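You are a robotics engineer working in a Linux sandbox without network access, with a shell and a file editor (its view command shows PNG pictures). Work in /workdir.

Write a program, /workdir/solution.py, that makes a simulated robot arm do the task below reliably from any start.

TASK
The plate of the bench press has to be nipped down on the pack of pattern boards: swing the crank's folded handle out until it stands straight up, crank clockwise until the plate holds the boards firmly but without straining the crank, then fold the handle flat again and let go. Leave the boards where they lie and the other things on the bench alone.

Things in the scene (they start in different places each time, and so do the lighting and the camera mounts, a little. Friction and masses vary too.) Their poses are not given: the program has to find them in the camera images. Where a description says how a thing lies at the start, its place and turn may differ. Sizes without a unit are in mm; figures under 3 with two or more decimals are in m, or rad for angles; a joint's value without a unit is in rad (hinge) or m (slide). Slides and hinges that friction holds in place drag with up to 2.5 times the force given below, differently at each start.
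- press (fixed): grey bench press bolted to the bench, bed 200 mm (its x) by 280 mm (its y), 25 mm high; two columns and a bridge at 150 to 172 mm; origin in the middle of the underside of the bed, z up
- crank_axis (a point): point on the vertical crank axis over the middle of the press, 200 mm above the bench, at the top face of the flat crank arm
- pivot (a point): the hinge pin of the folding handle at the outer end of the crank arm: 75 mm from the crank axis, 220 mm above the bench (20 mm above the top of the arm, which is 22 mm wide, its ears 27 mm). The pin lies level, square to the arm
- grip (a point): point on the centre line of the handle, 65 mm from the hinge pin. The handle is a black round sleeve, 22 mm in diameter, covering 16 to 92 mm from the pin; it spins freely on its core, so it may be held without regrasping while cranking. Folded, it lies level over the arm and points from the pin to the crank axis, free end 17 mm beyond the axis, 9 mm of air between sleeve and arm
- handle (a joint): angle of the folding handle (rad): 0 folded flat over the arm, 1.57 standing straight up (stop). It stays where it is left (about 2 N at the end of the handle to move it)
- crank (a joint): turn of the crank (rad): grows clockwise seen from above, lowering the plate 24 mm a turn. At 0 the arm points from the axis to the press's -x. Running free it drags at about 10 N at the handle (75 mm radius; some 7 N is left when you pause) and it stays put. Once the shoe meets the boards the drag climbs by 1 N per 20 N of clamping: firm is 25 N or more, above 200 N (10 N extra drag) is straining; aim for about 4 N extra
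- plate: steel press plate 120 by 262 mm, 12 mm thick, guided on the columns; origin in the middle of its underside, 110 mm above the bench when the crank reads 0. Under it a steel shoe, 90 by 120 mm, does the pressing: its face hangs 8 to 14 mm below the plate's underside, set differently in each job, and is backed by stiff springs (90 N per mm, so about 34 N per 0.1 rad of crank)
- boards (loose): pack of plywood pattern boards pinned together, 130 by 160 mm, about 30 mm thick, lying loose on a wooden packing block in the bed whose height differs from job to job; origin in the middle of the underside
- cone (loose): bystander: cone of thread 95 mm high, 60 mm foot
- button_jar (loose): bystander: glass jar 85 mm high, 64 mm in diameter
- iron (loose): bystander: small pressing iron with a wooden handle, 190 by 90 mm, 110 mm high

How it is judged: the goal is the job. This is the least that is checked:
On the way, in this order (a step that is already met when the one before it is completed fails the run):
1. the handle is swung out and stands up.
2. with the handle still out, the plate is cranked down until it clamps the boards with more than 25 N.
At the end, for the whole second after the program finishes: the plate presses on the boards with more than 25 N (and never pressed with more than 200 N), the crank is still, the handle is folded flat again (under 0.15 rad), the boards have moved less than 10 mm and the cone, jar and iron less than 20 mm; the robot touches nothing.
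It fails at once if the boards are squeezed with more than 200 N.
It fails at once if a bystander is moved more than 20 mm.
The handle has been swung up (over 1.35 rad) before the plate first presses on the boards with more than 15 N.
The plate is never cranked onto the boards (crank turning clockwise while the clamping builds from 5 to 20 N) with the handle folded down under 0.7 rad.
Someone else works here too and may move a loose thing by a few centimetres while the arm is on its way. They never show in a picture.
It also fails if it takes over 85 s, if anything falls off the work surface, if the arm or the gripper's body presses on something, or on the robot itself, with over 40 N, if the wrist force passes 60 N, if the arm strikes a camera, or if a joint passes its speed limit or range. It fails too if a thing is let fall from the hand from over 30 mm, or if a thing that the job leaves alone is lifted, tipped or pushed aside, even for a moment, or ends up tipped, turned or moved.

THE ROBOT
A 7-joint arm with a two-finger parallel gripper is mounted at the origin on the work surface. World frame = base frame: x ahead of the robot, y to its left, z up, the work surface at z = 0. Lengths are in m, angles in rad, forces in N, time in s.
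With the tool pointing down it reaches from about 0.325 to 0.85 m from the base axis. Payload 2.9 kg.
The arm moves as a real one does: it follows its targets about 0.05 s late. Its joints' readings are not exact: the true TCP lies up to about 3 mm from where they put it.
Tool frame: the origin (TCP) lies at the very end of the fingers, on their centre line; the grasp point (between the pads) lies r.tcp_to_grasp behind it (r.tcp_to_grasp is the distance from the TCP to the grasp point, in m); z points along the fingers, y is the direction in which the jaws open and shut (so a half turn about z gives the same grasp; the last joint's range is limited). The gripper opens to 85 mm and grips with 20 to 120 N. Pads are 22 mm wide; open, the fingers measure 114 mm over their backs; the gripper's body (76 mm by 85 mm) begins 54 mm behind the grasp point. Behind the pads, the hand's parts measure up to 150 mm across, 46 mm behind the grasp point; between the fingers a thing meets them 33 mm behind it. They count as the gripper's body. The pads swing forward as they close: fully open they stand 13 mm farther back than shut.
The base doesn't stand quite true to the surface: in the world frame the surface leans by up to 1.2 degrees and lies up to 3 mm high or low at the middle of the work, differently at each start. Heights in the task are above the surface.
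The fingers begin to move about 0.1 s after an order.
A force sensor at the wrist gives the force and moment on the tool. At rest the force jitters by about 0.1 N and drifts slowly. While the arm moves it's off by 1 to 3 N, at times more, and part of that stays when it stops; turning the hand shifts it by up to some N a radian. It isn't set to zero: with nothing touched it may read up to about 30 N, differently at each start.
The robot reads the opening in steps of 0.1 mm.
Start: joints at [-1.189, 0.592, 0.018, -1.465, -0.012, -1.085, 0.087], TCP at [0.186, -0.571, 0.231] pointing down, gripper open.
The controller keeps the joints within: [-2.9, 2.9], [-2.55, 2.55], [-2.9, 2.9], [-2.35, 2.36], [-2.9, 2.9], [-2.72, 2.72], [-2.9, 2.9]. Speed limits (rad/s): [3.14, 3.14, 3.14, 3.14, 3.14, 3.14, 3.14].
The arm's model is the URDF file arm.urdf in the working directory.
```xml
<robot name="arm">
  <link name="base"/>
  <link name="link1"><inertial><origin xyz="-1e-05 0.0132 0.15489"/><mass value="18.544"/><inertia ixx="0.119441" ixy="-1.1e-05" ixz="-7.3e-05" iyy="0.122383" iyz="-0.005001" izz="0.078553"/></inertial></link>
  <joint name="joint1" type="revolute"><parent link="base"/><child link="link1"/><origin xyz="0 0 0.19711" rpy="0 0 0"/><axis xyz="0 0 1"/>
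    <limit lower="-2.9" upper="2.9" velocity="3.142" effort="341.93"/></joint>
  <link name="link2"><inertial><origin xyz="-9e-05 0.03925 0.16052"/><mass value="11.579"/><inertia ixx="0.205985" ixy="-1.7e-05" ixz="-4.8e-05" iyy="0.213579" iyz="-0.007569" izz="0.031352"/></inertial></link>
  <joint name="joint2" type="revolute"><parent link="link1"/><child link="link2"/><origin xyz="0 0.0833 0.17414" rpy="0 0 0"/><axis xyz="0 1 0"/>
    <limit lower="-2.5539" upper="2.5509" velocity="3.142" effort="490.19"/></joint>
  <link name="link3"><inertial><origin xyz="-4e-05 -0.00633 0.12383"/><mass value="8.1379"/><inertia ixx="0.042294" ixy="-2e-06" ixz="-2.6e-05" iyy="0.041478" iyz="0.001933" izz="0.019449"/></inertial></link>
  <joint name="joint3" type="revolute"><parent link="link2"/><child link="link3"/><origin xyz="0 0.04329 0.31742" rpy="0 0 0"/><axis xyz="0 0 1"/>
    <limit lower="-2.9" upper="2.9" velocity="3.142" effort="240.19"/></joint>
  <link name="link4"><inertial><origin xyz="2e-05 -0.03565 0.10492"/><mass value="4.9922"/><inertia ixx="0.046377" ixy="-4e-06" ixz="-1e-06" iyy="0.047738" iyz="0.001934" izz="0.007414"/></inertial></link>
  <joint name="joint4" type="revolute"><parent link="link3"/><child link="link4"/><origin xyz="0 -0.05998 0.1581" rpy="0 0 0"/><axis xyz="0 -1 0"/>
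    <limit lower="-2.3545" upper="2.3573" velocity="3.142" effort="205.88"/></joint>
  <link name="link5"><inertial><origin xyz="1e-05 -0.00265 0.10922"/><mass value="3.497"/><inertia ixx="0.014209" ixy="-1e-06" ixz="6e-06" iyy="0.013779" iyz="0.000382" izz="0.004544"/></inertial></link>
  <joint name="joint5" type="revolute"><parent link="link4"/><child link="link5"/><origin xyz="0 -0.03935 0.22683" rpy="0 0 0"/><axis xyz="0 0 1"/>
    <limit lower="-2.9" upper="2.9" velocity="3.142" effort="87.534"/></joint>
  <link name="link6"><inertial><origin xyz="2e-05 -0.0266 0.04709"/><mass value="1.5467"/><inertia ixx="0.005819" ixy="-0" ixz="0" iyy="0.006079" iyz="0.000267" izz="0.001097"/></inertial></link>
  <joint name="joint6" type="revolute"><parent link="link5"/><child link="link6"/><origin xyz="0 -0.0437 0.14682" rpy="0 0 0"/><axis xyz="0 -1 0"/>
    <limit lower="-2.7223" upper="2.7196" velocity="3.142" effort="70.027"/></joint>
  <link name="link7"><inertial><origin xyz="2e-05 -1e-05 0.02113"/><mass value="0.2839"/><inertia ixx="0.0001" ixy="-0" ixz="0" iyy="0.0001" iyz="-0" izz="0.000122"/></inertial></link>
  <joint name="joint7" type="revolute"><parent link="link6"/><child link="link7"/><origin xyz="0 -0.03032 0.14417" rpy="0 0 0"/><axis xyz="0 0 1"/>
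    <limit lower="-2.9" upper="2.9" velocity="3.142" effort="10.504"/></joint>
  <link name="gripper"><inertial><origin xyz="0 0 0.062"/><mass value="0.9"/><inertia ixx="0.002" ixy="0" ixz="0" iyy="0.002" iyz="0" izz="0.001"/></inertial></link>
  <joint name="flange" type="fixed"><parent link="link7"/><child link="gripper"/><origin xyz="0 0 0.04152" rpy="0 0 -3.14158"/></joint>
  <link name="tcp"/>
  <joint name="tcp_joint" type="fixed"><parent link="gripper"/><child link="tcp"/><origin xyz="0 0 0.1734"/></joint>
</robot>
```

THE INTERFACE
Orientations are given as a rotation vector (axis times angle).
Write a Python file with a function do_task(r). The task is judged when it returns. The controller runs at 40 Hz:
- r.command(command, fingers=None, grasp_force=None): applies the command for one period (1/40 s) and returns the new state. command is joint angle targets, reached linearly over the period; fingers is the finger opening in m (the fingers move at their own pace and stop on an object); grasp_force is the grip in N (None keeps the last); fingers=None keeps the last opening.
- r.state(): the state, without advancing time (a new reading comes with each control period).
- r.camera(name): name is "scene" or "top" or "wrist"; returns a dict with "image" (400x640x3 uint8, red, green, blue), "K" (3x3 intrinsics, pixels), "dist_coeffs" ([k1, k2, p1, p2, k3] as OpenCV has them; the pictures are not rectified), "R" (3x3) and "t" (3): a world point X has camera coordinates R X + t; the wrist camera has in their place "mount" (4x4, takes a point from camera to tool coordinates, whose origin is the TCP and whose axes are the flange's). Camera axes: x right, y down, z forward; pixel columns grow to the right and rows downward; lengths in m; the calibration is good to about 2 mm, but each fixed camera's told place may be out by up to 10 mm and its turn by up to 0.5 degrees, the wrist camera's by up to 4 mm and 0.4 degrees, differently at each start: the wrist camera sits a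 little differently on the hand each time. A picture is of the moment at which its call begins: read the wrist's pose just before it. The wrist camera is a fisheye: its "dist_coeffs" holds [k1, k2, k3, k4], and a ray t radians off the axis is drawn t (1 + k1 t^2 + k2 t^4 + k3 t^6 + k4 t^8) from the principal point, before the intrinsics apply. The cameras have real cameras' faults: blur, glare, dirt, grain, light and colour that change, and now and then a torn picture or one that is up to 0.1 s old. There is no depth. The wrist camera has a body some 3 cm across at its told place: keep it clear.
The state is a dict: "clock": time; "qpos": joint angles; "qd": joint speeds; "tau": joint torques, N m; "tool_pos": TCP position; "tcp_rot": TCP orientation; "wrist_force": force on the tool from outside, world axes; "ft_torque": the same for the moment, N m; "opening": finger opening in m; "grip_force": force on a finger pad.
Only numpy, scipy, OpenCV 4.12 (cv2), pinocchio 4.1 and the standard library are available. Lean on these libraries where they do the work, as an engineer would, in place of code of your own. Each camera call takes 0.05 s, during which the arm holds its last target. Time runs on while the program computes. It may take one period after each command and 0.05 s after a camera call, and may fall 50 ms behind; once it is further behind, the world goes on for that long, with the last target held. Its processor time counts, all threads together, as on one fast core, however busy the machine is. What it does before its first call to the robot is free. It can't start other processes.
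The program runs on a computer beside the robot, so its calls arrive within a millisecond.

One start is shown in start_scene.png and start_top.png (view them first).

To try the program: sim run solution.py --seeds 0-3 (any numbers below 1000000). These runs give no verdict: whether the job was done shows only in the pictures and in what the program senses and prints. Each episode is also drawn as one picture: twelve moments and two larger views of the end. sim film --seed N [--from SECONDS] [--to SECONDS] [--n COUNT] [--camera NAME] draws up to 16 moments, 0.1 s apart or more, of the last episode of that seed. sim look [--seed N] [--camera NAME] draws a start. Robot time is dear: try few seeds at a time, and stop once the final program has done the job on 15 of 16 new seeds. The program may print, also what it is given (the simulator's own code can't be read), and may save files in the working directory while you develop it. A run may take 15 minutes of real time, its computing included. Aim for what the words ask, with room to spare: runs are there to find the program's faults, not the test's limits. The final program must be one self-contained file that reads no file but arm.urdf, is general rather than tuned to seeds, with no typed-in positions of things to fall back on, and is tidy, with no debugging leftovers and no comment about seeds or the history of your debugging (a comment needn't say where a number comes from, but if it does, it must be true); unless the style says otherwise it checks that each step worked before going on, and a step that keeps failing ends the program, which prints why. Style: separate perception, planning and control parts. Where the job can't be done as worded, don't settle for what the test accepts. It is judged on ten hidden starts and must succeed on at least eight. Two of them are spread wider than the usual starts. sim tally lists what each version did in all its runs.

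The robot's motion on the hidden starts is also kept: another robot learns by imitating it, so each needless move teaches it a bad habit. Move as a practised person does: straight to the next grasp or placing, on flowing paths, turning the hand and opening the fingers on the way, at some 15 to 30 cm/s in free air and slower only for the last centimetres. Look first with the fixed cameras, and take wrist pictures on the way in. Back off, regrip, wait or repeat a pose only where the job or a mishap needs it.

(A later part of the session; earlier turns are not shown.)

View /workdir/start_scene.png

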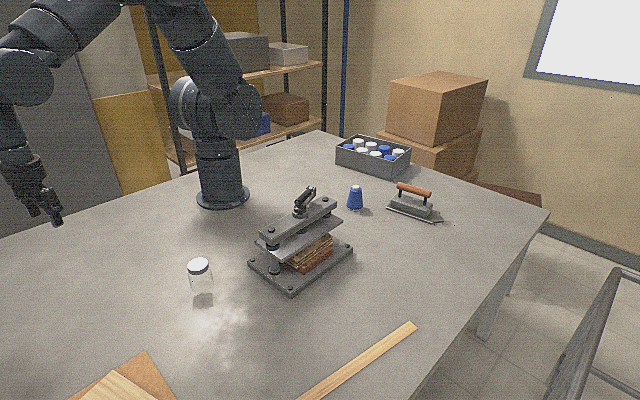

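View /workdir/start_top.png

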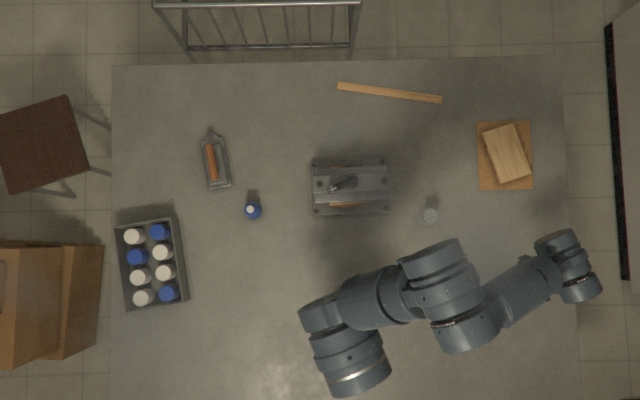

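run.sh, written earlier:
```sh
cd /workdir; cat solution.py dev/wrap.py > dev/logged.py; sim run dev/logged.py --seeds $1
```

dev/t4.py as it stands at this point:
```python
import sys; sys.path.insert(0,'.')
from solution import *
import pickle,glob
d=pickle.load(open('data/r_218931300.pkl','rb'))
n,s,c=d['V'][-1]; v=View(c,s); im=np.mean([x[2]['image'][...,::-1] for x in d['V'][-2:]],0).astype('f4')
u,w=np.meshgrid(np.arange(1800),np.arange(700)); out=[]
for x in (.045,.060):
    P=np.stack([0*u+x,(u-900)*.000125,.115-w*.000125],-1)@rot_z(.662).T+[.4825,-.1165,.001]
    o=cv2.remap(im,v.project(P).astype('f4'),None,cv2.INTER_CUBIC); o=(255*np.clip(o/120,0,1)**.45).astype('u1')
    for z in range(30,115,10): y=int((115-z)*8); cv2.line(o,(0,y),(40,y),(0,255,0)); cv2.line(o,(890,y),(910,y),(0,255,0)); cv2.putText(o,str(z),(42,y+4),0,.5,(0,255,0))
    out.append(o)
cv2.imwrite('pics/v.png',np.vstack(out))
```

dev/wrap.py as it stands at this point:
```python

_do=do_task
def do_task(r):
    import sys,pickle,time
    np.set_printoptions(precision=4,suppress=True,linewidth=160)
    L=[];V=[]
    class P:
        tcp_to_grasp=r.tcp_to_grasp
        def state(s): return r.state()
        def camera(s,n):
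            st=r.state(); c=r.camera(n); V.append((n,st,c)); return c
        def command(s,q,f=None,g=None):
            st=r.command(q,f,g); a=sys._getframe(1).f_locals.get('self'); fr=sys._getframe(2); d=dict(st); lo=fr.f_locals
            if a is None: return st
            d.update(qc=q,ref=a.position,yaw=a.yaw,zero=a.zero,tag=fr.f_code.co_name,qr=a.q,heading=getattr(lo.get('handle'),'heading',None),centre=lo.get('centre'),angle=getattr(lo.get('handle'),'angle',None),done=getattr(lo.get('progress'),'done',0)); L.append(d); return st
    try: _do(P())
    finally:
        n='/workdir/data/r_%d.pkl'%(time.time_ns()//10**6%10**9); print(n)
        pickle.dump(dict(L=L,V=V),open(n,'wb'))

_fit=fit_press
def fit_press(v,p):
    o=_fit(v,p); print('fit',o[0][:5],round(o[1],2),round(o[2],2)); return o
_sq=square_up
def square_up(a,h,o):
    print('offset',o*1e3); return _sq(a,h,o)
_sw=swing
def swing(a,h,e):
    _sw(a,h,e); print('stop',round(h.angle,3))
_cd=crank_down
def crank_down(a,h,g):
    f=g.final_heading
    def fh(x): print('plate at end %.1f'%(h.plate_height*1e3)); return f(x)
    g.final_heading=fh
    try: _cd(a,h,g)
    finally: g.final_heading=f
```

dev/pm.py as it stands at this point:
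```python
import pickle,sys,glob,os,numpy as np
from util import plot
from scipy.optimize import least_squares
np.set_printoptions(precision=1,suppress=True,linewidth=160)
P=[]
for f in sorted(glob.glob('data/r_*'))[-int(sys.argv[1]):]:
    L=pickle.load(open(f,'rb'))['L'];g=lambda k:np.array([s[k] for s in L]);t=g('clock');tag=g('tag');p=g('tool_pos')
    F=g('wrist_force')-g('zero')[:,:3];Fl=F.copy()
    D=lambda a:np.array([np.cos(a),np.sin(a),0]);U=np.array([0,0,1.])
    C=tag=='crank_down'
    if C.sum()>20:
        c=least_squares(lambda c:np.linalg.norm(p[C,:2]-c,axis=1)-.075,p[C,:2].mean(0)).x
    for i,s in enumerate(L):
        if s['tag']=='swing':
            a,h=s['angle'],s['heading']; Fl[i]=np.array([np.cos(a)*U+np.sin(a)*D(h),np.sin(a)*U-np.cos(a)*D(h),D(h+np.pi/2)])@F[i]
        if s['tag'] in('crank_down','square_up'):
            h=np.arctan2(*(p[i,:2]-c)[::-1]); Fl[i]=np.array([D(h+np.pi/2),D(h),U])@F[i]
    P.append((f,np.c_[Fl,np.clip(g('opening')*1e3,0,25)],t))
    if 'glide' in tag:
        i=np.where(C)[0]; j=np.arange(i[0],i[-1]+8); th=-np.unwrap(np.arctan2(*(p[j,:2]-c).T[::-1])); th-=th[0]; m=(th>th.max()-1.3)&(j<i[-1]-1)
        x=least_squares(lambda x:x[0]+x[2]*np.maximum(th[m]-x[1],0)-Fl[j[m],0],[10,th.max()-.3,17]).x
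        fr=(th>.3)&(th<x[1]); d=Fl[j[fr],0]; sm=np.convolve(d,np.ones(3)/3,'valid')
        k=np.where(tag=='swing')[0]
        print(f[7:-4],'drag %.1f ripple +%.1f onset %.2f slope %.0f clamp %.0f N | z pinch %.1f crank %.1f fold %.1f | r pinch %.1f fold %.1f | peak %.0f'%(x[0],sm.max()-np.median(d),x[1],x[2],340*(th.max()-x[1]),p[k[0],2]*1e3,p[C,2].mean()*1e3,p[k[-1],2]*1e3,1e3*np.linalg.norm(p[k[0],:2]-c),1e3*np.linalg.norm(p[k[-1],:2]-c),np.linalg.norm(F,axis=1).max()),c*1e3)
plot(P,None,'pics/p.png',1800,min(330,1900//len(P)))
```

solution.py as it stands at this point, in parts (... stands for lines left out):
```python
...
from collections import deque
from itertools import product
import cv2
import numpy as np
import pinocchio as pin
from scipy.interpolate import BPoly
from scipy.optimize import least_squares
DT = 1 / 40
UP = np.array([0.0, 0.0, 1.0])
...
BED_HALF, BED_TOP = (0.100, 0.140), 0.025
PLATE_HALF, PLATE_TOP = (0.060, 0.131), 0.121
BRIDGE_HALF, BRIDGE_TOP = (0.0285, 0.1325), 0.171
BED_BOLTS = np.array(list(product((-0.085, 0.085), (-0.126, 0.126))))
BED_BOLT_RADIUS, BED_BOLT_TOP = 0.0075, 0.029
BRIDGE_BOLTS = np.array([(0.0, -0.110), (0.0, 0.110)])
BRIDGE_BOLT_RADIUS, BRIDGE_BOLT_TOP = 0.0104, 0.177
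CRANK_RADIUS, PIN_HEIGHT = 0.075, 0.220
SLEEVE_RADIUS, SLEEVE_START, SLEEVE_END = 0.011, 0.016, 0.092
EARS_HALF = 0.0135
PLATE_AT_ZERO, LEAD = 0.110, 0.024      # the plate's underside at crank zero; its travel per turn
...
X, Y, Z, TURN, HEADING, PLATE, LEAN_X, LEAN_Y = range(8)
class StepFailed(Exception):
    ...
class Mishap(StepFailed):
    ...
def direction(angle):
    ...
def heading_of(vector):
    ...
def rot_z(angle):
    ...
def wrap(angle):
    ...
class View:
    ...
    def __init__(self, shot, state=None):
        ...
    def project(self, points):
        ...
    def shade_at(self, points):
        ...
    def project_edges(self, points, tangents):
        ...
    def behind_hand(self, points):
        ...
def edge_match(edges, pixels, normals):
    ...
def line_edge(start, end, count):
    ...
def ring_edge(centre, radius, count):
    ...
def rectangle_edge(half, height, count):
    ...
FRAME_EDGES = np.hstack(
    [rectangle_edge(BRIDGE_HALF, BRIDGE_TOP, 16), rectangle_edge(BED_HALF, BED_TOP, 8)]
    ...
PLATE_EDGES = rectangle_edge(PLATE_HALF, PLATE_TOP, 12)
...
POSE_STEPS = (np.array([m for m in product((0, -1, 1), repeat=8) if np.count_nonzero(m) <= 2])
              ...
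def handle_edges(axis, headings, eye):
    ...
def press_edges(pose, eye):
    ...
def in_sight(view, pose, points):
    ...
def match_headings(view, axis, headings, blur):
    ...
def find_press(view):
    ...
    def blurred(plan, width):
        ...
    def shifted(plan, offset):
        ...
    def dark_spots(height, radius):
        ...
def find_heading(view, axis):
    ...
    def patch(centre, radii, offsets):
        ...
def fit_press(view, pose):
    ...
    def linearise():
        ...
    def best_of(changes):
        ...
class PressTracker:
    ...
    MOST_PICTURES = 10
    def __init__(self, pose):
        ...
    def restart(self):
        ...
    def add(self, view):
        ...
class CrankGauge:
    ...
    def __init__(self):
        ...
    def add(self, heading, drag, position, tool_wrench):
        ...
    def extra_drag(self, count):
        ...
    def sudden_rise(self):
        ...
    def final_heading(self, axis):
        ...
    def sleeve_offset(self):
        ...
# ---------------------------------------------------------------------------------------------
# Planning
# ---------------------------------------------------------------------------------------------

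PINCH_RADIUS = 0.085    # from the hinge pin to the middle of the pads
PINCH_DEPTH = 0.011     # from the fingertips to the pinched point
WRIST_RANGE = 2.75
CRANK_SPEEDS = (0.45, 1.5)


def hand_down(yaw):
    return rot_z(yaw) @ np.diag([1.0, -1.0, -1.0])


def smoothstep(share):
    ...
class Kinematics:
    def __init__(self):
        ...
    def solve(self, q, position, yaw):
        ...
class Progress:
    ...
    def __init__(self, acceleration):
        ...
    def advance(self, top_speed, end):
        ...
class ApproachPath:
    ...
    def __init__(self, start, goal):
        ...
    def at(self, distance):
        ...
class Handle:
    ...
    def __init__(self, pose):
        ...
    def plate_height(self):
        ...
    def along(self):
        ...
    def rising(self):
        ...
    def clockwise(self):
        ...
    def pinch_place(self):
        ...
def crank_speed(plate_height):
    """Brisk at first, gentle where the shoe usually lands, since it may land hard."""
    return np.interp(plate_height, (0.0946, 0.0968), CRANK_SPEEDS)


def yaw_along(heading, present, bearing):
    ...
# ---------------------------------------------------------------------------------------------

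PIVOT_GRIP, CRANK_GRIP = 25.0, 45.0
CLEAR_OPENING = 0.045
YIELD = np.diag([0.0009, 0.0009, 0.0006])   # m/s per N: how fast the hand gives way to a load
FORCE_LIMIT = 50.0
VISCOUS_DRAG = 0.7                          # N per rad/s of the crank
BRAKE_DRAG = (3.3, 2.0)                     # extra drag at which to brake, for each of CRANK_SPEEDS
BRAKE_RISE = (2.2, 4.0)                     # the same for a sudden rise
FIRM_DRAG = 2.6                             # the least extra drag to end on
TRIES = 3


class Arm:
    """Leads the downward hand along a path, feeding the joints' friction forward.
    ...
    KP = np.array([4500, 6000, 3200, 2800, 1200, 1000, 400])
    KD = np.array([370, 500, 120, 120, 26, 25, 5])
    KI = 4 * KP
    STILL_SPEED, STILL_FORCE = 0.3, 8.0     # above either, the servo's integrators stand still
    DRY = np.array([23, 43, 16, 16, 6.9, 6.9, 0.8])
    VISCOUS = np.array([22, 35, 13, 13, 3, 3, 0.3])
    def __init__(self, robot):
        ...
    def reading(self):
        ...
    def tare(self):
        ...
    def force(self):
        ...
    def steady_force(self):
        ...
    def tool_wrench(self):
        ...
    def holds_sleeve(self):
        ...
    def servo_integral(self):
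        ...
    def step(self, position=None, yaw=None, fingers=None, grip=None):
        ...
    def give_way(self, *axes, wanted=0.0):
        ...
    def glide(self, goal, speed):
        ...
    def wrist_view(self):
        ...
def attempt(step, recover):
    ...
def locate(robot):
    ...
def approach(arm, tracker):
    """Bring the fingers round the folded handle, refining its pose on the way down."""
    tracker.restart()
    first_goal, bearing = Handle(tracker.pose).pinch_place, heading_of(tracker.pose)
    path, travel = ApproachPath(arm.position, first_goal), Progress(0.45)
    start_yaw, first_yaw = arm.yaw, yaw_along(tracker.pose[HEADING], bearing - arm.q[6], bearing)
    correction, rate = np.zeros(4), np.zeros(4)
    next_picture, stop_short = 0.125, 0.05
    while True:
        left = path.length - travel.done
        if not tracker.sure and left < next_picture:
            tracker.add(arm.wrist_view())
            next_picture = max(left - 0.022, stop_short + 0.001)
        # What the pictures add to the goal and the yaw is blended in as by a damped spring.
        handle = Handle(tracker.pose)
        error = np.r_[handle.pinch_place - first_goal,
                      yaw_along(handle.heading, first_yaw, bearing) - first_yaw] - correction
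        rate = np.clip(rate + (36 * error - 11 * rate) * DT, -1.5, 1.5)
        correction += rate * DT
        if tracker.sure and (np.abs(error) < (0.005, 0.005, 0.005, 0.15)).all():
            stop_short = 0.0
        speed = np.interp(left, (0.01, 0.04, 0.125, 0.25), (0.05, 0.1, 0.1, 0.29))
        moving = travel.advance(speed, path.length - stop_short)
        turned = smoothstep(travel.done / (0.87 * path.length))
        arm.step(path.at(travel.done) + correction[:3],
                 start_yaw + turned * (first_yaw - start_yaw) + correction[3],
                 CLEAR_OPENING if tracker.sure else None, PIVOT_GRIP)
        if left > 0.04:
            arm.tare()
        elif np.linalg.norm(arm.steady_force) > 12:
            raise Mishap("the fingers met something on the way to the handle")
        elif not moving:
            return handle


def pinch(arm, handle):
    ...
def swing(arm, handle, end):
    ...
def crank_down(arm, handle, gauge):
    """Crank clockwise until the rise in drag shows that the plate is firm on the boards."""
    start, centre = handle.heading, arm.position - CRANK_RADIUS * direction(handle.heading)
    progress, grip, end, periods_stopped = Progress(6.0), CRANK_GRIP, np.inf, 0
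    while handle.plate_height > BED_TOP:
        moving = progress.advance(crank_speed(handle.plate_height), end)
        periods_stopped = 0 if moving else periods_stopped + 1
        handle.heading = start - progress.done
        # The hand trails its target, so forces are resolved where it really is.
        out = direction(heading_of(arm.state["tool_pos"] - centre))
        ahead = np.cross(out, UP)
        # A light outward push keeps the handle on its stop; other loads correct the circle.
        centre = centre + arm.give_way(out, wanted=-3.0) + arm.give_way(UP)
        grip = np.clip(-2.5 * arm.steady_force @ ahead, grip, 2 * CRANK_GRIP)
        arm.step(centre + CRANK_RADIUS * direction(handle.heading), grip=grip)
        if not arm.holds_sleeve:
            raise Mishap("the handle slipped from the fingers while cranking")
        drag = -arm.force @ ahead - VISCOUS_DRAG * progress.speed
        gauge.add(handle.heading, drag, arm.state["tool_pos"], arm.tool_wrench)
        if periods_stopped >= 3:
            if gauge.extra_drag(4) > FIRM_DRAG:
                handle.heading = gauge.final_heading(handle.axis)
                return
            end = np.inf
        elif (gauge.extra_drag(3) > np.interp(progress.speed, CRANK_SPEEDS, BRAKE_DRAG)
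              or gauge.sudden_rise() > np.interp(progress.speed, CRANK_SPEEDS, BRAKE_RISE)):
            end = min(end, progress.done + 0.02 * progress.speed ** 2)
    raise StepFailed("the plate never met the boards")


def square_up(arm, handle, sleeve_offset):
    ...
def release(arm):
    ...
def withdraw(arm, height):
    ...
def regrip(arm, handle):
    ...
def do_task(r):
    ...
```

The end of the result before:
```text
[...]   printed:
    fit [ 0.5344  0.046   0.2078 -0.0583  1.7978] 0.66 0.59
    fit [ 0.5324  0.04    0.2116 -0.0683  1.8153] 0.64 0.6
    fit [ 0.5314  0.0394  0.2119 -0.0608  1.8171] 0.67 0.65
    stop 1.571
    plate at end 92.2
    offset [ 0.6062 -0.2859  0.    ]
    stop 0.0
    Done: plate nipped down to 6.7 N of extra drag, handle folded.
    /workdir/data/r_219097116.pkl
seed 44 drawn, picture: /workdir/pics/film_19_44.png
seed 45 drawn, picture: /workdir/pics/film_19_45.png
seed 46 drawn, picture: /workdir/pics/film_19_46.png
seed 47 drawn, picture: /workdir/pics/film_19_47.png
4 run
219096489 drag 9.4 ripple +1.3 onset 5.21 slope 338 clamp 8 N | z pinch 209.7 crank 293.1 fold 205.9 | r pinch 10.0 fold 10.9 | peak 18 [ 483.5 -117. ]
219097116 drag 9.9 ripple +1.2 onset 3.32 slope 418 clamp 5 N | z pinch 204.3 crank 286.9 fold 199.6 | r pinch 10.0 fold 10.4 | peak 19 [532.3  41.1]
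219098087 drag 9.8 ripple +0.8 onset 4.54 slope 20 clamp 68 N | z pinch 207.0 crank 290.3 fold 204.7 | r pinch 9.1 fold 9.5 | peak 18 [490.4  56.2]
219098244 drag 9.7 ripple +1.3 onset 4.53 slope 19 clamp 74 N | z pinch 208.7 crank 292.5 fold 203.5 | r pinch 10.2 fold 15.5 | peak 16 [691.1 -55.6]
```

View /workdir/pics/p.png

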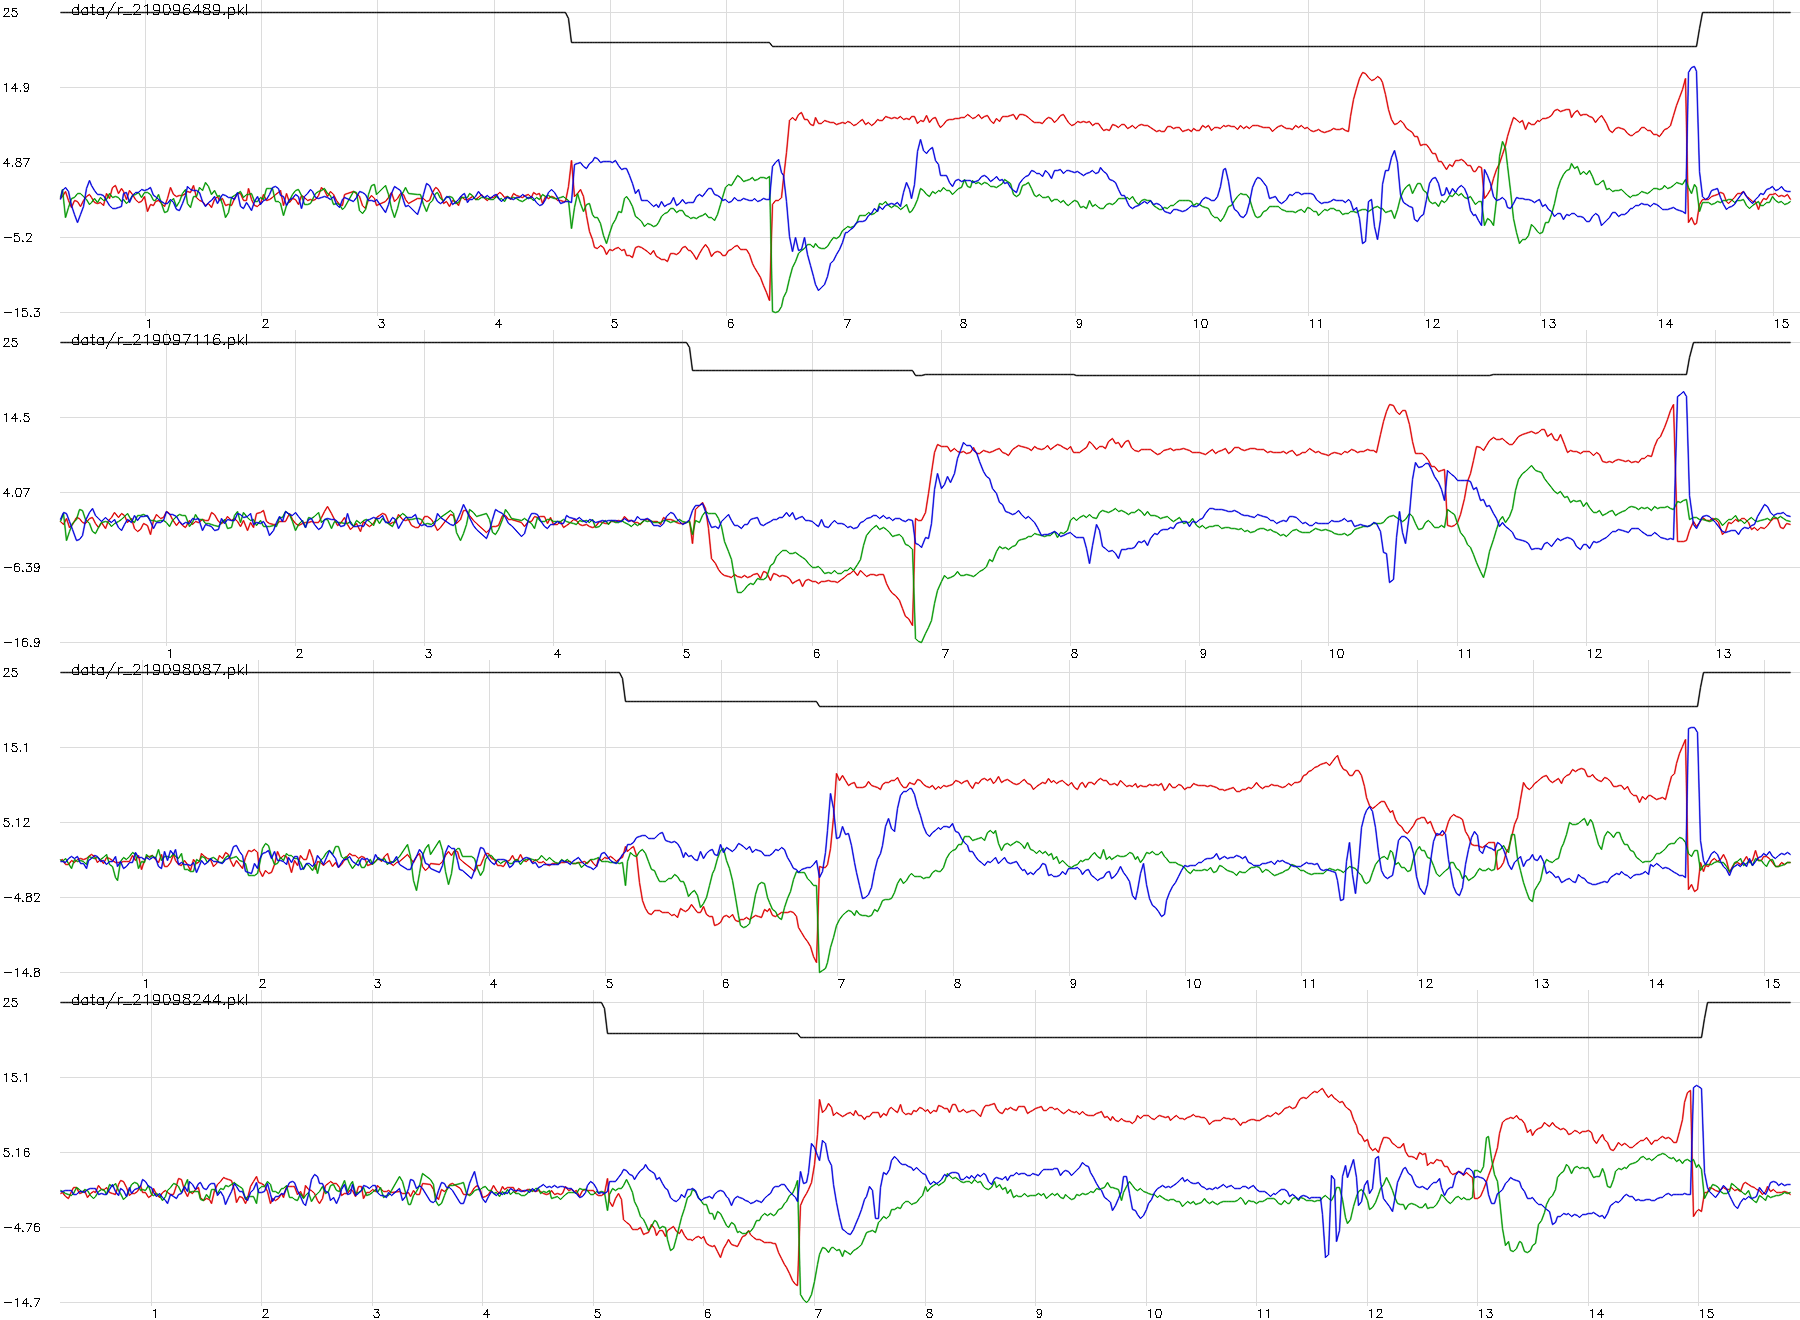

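```bash
cd /workdir; cat > dev/probe2.py <<'E'

_w=withdraw
def withdraw(arm,h):
    _w(arm,.09)
    d=direction(np.float64(-.06)); y1=-.06-np.pi/2 if arm.yaw<0 else -.06+np.pi/2
    goal=np.array([.532,.041,0])+.215*d-.04*direction(np.float64(y1)); goal[2]=.29
    p0,y0=arm.position,arm.yaw; hd=hand_down
    for i in range(60):
        u=smoothstep(i/59); arm.step(p0+u*(goal-p0),y0+u*(y1-y0))
    for i in range(70):
        u=smoothstep(i/69); globals()['hand_down']=lambda y:pin.exp3(.22*u*u*np.cross(UP,d))@hd(y)
        arm.step(goal-.262*u*UP)
    for _ in range(10): arm.step()
    arm.wrist_view(); arm.wrist_view()
E
cat solution.py dev/probe2.py dev/wrap.py > dev/probed.py; sim run dev/probed.py --seeds 47; sed -i "s#'data/r_218931300.pkl'#sorted(glob.glob('data/r_*'))[-1]#; s/rot_z(.662)/rot_z(-.062)/; s/\[.4825,-.1165,.001\]/[.532,.041,-.005]/" dev/t4.py; python3 dev/t4.py
```

View /workdir/pics/v.png

View /workdir/pics/film_19_47.png

```text
seed 47: ran (18.62 s, 0.07 s of it while the program computed)
  peaks (forces smoothed over 0.04 s; joint_speed as a share of its limit): {'wrist_N': 18.74, 'joint_speed': 0.3}
  printed:
    fit [ 0.5314  0.0404  0.2122 -0.0598  1.8188] 0.63 0.57
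    fit [ 0.5322  0.04    0.2136 -0.0618  1.8398] 0.65 0.6
    fit [ 0.5314  0.0392  0.2115 -0.0613  1.8153] 0.69 0.63
    stop 1.571
    plate at end 92.2
    offset [-0.2355 -0.2882  0.    ]
    stop 0.0
    Done: plate nipped down to 6.8 N of extra drag, handle folded.
    /workdir/data/r_219142328.pkl
seed 47 drawn, picture: /workdir/pics/film_20_47.png
1 run
```

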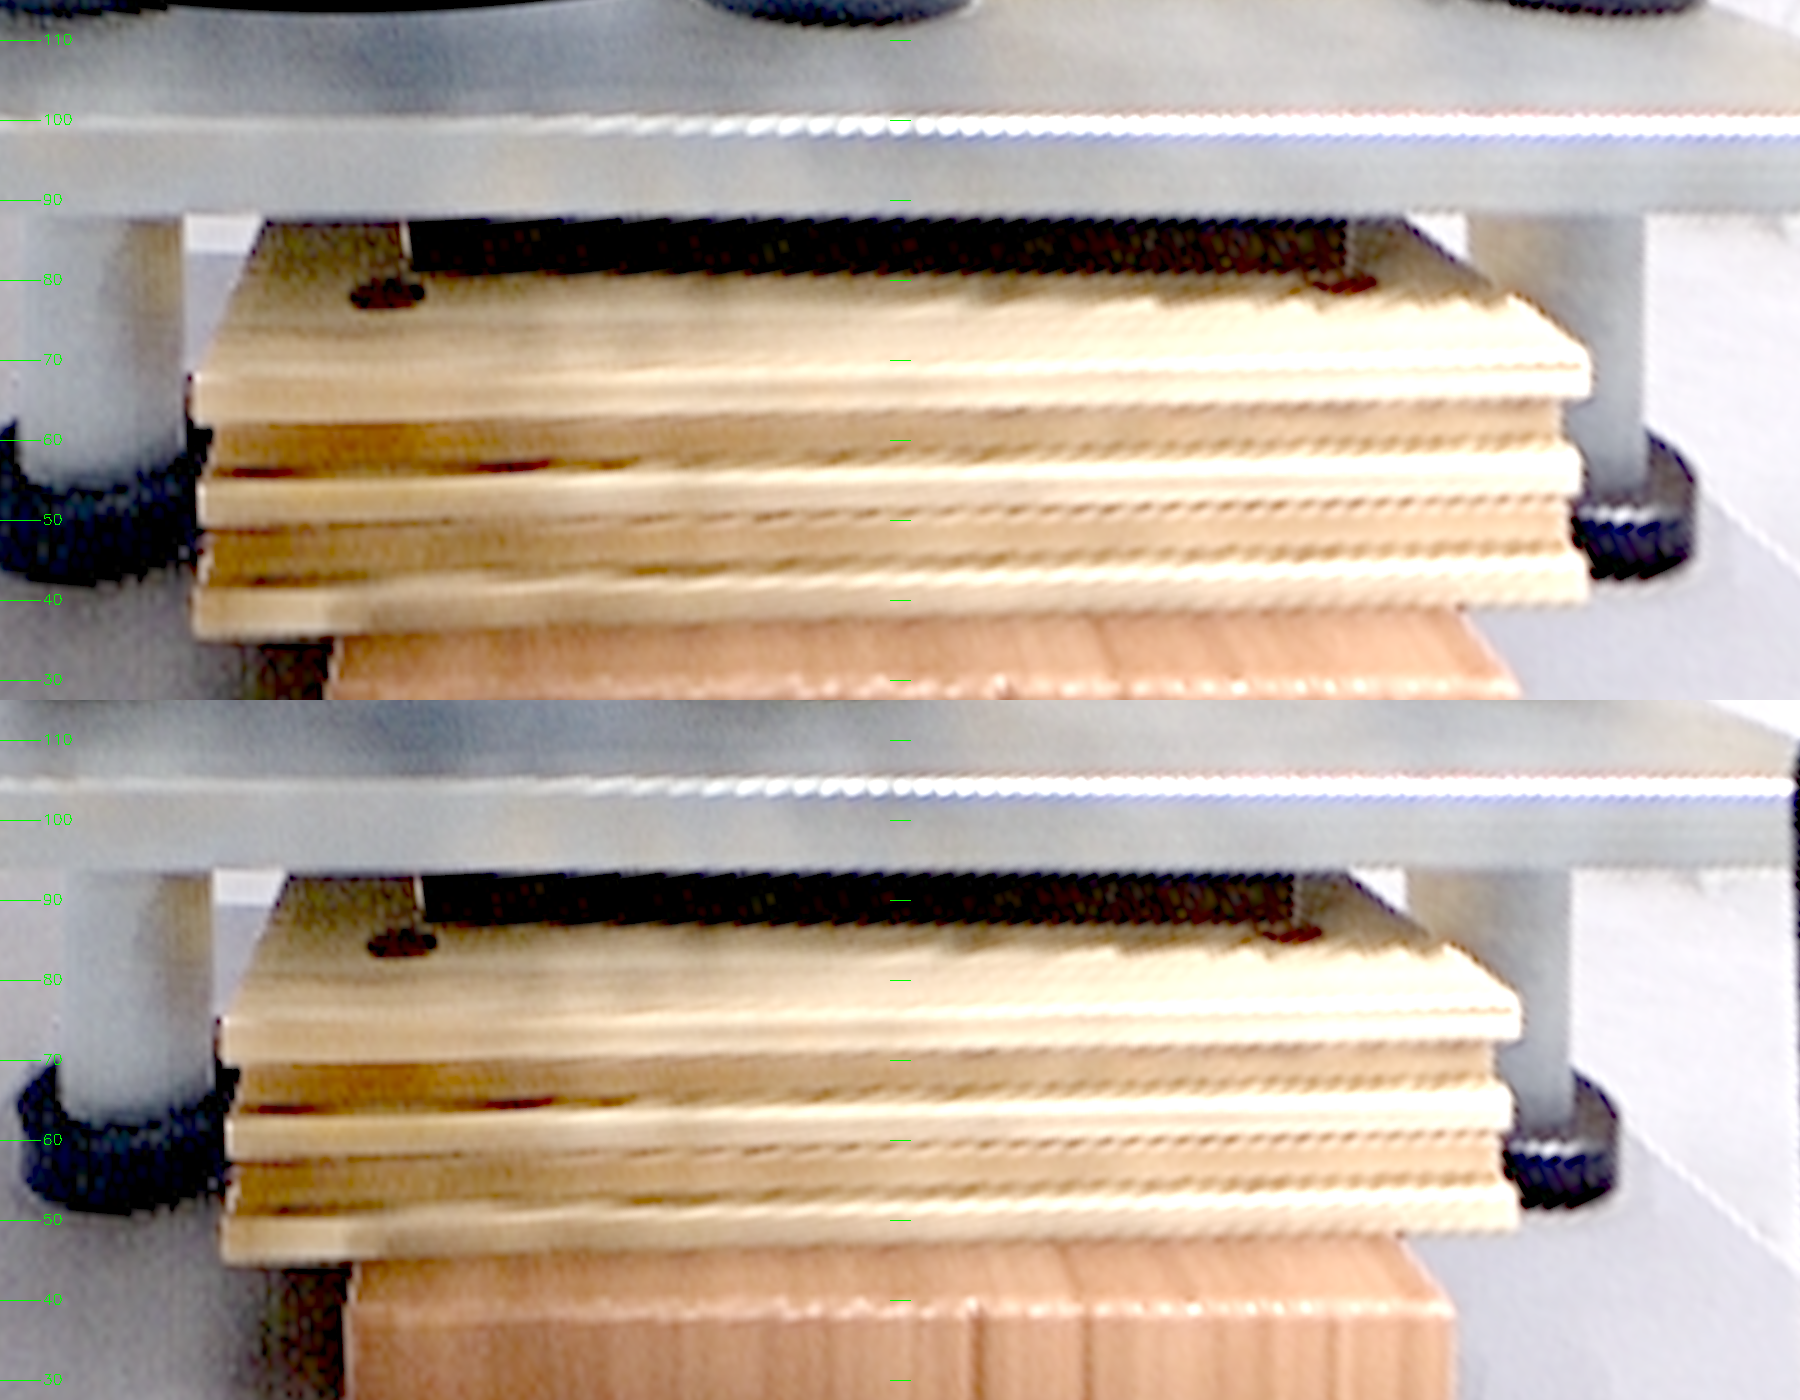

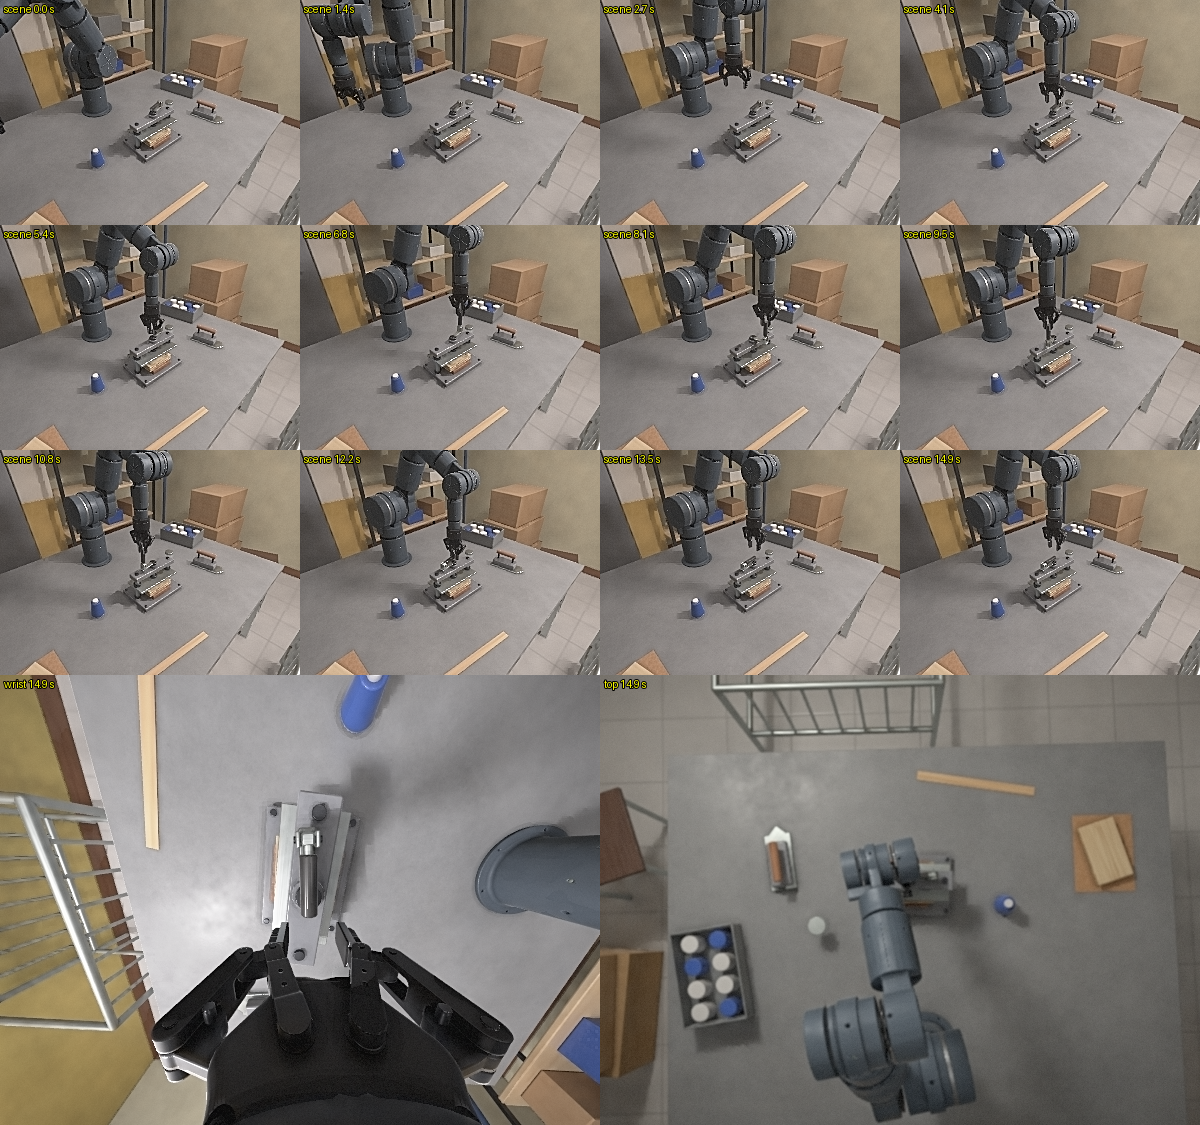

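```bash
cd /workdir; python3 - <<'E'
s=open('solution.py').read()
def rep(a,b):
    global s
    assert a in s,a
    s=s.replace(a,b)
rep("(0.45, 1.5)","(0.38, 1.5)")
rep("(0.0946, 0.0968)","(0.0942, 0.0960)")
rep("(3.3, 2.0)","(3.9, 2.0)")
rep("(2.2, 4.0)","(1.8, 4.0)")
rep("""        grip = np.clip(-2.5""","""        if not moving:
            centre = centre + arm.give_way(ahead)
        grip = np.clip(-2.5""")
open('solution.py','w').write(s)
w=open('dev/wrap.py').read().replace("_sw(a,h,e); print('stop',round(h.angle,3))","_sw(a,h,e)");open('dev/wrap.py','w').write(w)
p=open('dev/pm.py').read()
p=p.replace(",c*1e3)",",'| peak extra %.1f'%(Fl[j,0][th>th.max()-.3].max()-np.median(d[-25:])),'stops',round(L[i[0]-1]['angle'],2),round(L[k[-1]]['angle'],2),'halts',int((np.diff(g('done')[C])==0).sum()),'lat %.1f'%abs(Fl[k[k>i[0]],2]).max())")
p=p.replace("m=(th>th.max()-1.3)&(j<i[-1]-1)","m=(th>th.max()-.8)&(j<i[-1]-1)")
open('dev/pm.py','w').write(p)
E
sh dev/run.sh 44; sh dev/run.sh 47-49; python3 dev/pm.py 4
```

View /workdir/pics/p.png

```text
seed 44: ran (16.49 s, 0.09 s of it while the program computed)
  peaks (forces smoothed over 0.04 s; joint_speed as a share of its limit): {'wrist_N': 18.3, 'joint_speed': 0.51}
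  printed:
    fit [ 0.4828 -0.116   0.2214  0.6562  4.3426] 0.63 0.75
    fit [ 0.4822 -0.1158  0.2212  0.6632  4.3531] 0.61 0.71
    fit [ 0.4821 -0.1159  0.2223  0.6647  4.3514] 0.63 0.72
    plate at end 91.9
    offset [-0.458  -0.0339  0.    ]
    Done: plate nipped down to 5.8 N of extra drag, handle folded.
    /workdir/data/r_219184672.pkl
seed 44 drawn, picture: /workdir/pics/film_21_44.png
1 run
seed 47: ran (14.98 s, 0.13 s of it while the program computed)
  peaks (forces smoothed over 0.04 s; joint_speed as a share of its limit): {'wrist_N': 17.72, 'joint_speed': 0.29}
  printed:
    fit [ 0.5318  0.0402  0.2126 -0.0598  1.8326] 0.63 0.57
    fit [ 0.532   0.04    0.2136 -0.0603  1.8256] 0.65 0.6
    fit [ 0.5313  0.0397  0.2105 -0.0626  1.8081] 0.67 0.62
    plate at end 92.2
    offset [-0.4774 -0.391   0.    ]
    Done: plate nipped down to 6.2 N of extra drag, handle folded.
    /workdir/data/r_219200317.pkl
seed 48: ran (15.15 s, 0.07 s of it while the program computed)
  peaks (forces smoothed over 0.04 s; joint_speed as a share of its limit): {'wrist_N': 17.71, 'joint_speed': 0.45}
  printed:
    fit [0.6474 0.1274 0.2158 0.6168 3.2465] 0.63 0.63
    fit [0.645  0.1268 0.212  0.6238 3.2395] 0.62 0.58
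    fit [0.6446 0.1257 0.2121 0.6243 3.1835] 0.65 0.65
    fit [0.6454 0.1264 0.2127 0.6233 3.215 ] 0.69 0.65
    plate at end 93.9
    offset [-2.5486  0.4821  0.    ]
    Done: plate nipped down to 3.0 N of extra drag, handle folded.
    /workdir/data/r_219201307.pkl
seed 49: ran (13.9 s)
  peaks (forces smoothed over 0.04 s; joint_speed as a share of its limit): {'wrist_N': 19.79, 'joint_speed': 0.49}
  printed:
    fit [ 0.5758 -0.083   0.2134 -0.3271  2.6315] 0.59 0.65
    fit [ 0.5732 -0.0868  0.216  -0.3296  2.614 ] 0.61 0.67
    fit [ 0.5725 -0.0871  0.2165 -0.3308  2.6123] 0.65 0.69
    plate at end 94.9
    offset [-0.9968  0.5701  0.    ]
    Done: plate nipped down to 3.8 N of extra drag, handle folded.
    /workdir/data/r_219200082.pkl
seed 47 drawn, picture: /workdir/pics/film_24_47.png
seed 48 drawn, picture: /workdir/pics/film_24_48.png
seed 49 drawn, picture: /workdir/pics/film_24_49.png
3 run
219184672 drag 9.3 ripple +1.3 onset 5.21 slope 383 clamp 6 N | z pinch 209.7 crank 293.1 fold 205.6 | r pinch 10.0 fold 10.8 | peak 19 | peak extra 5.8 stops 1.61 -0.06 halts 3 lat 3.4
219200082 drag 10.7 ripple +0.9 onset 3.44 slope 20 clamp 84 N | z pinch 206.8 crank 290.3 fold 202.3 | r pinch 10.3 fold 11.9 | peak 20 | peak extra 4.7 stops 1.62 -0.06 halts 3 lat 3.8
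219200317 drag 9.9 ripple +1.1 onset 3.32 slope 563 clamp 5 N | z pinch 204.9 crank 287.8 fold 200.9 | r pinch 10.5 fold 10.7 | peak 19 | peak extra 5.9 stops 1.61 -0.05 halts 3 lat 6.3
219201307 drag 10.4 ripple +1.1 onset 3.41 slope 19 clamp 61 N | z pinch 205.1 crank 290.2 fold 203.6 | r pinch 11.3 fold 12.1 | peak 18 | peak extra 3.1 stops 1.65 -0.07 halts 3 lat 4.4
```

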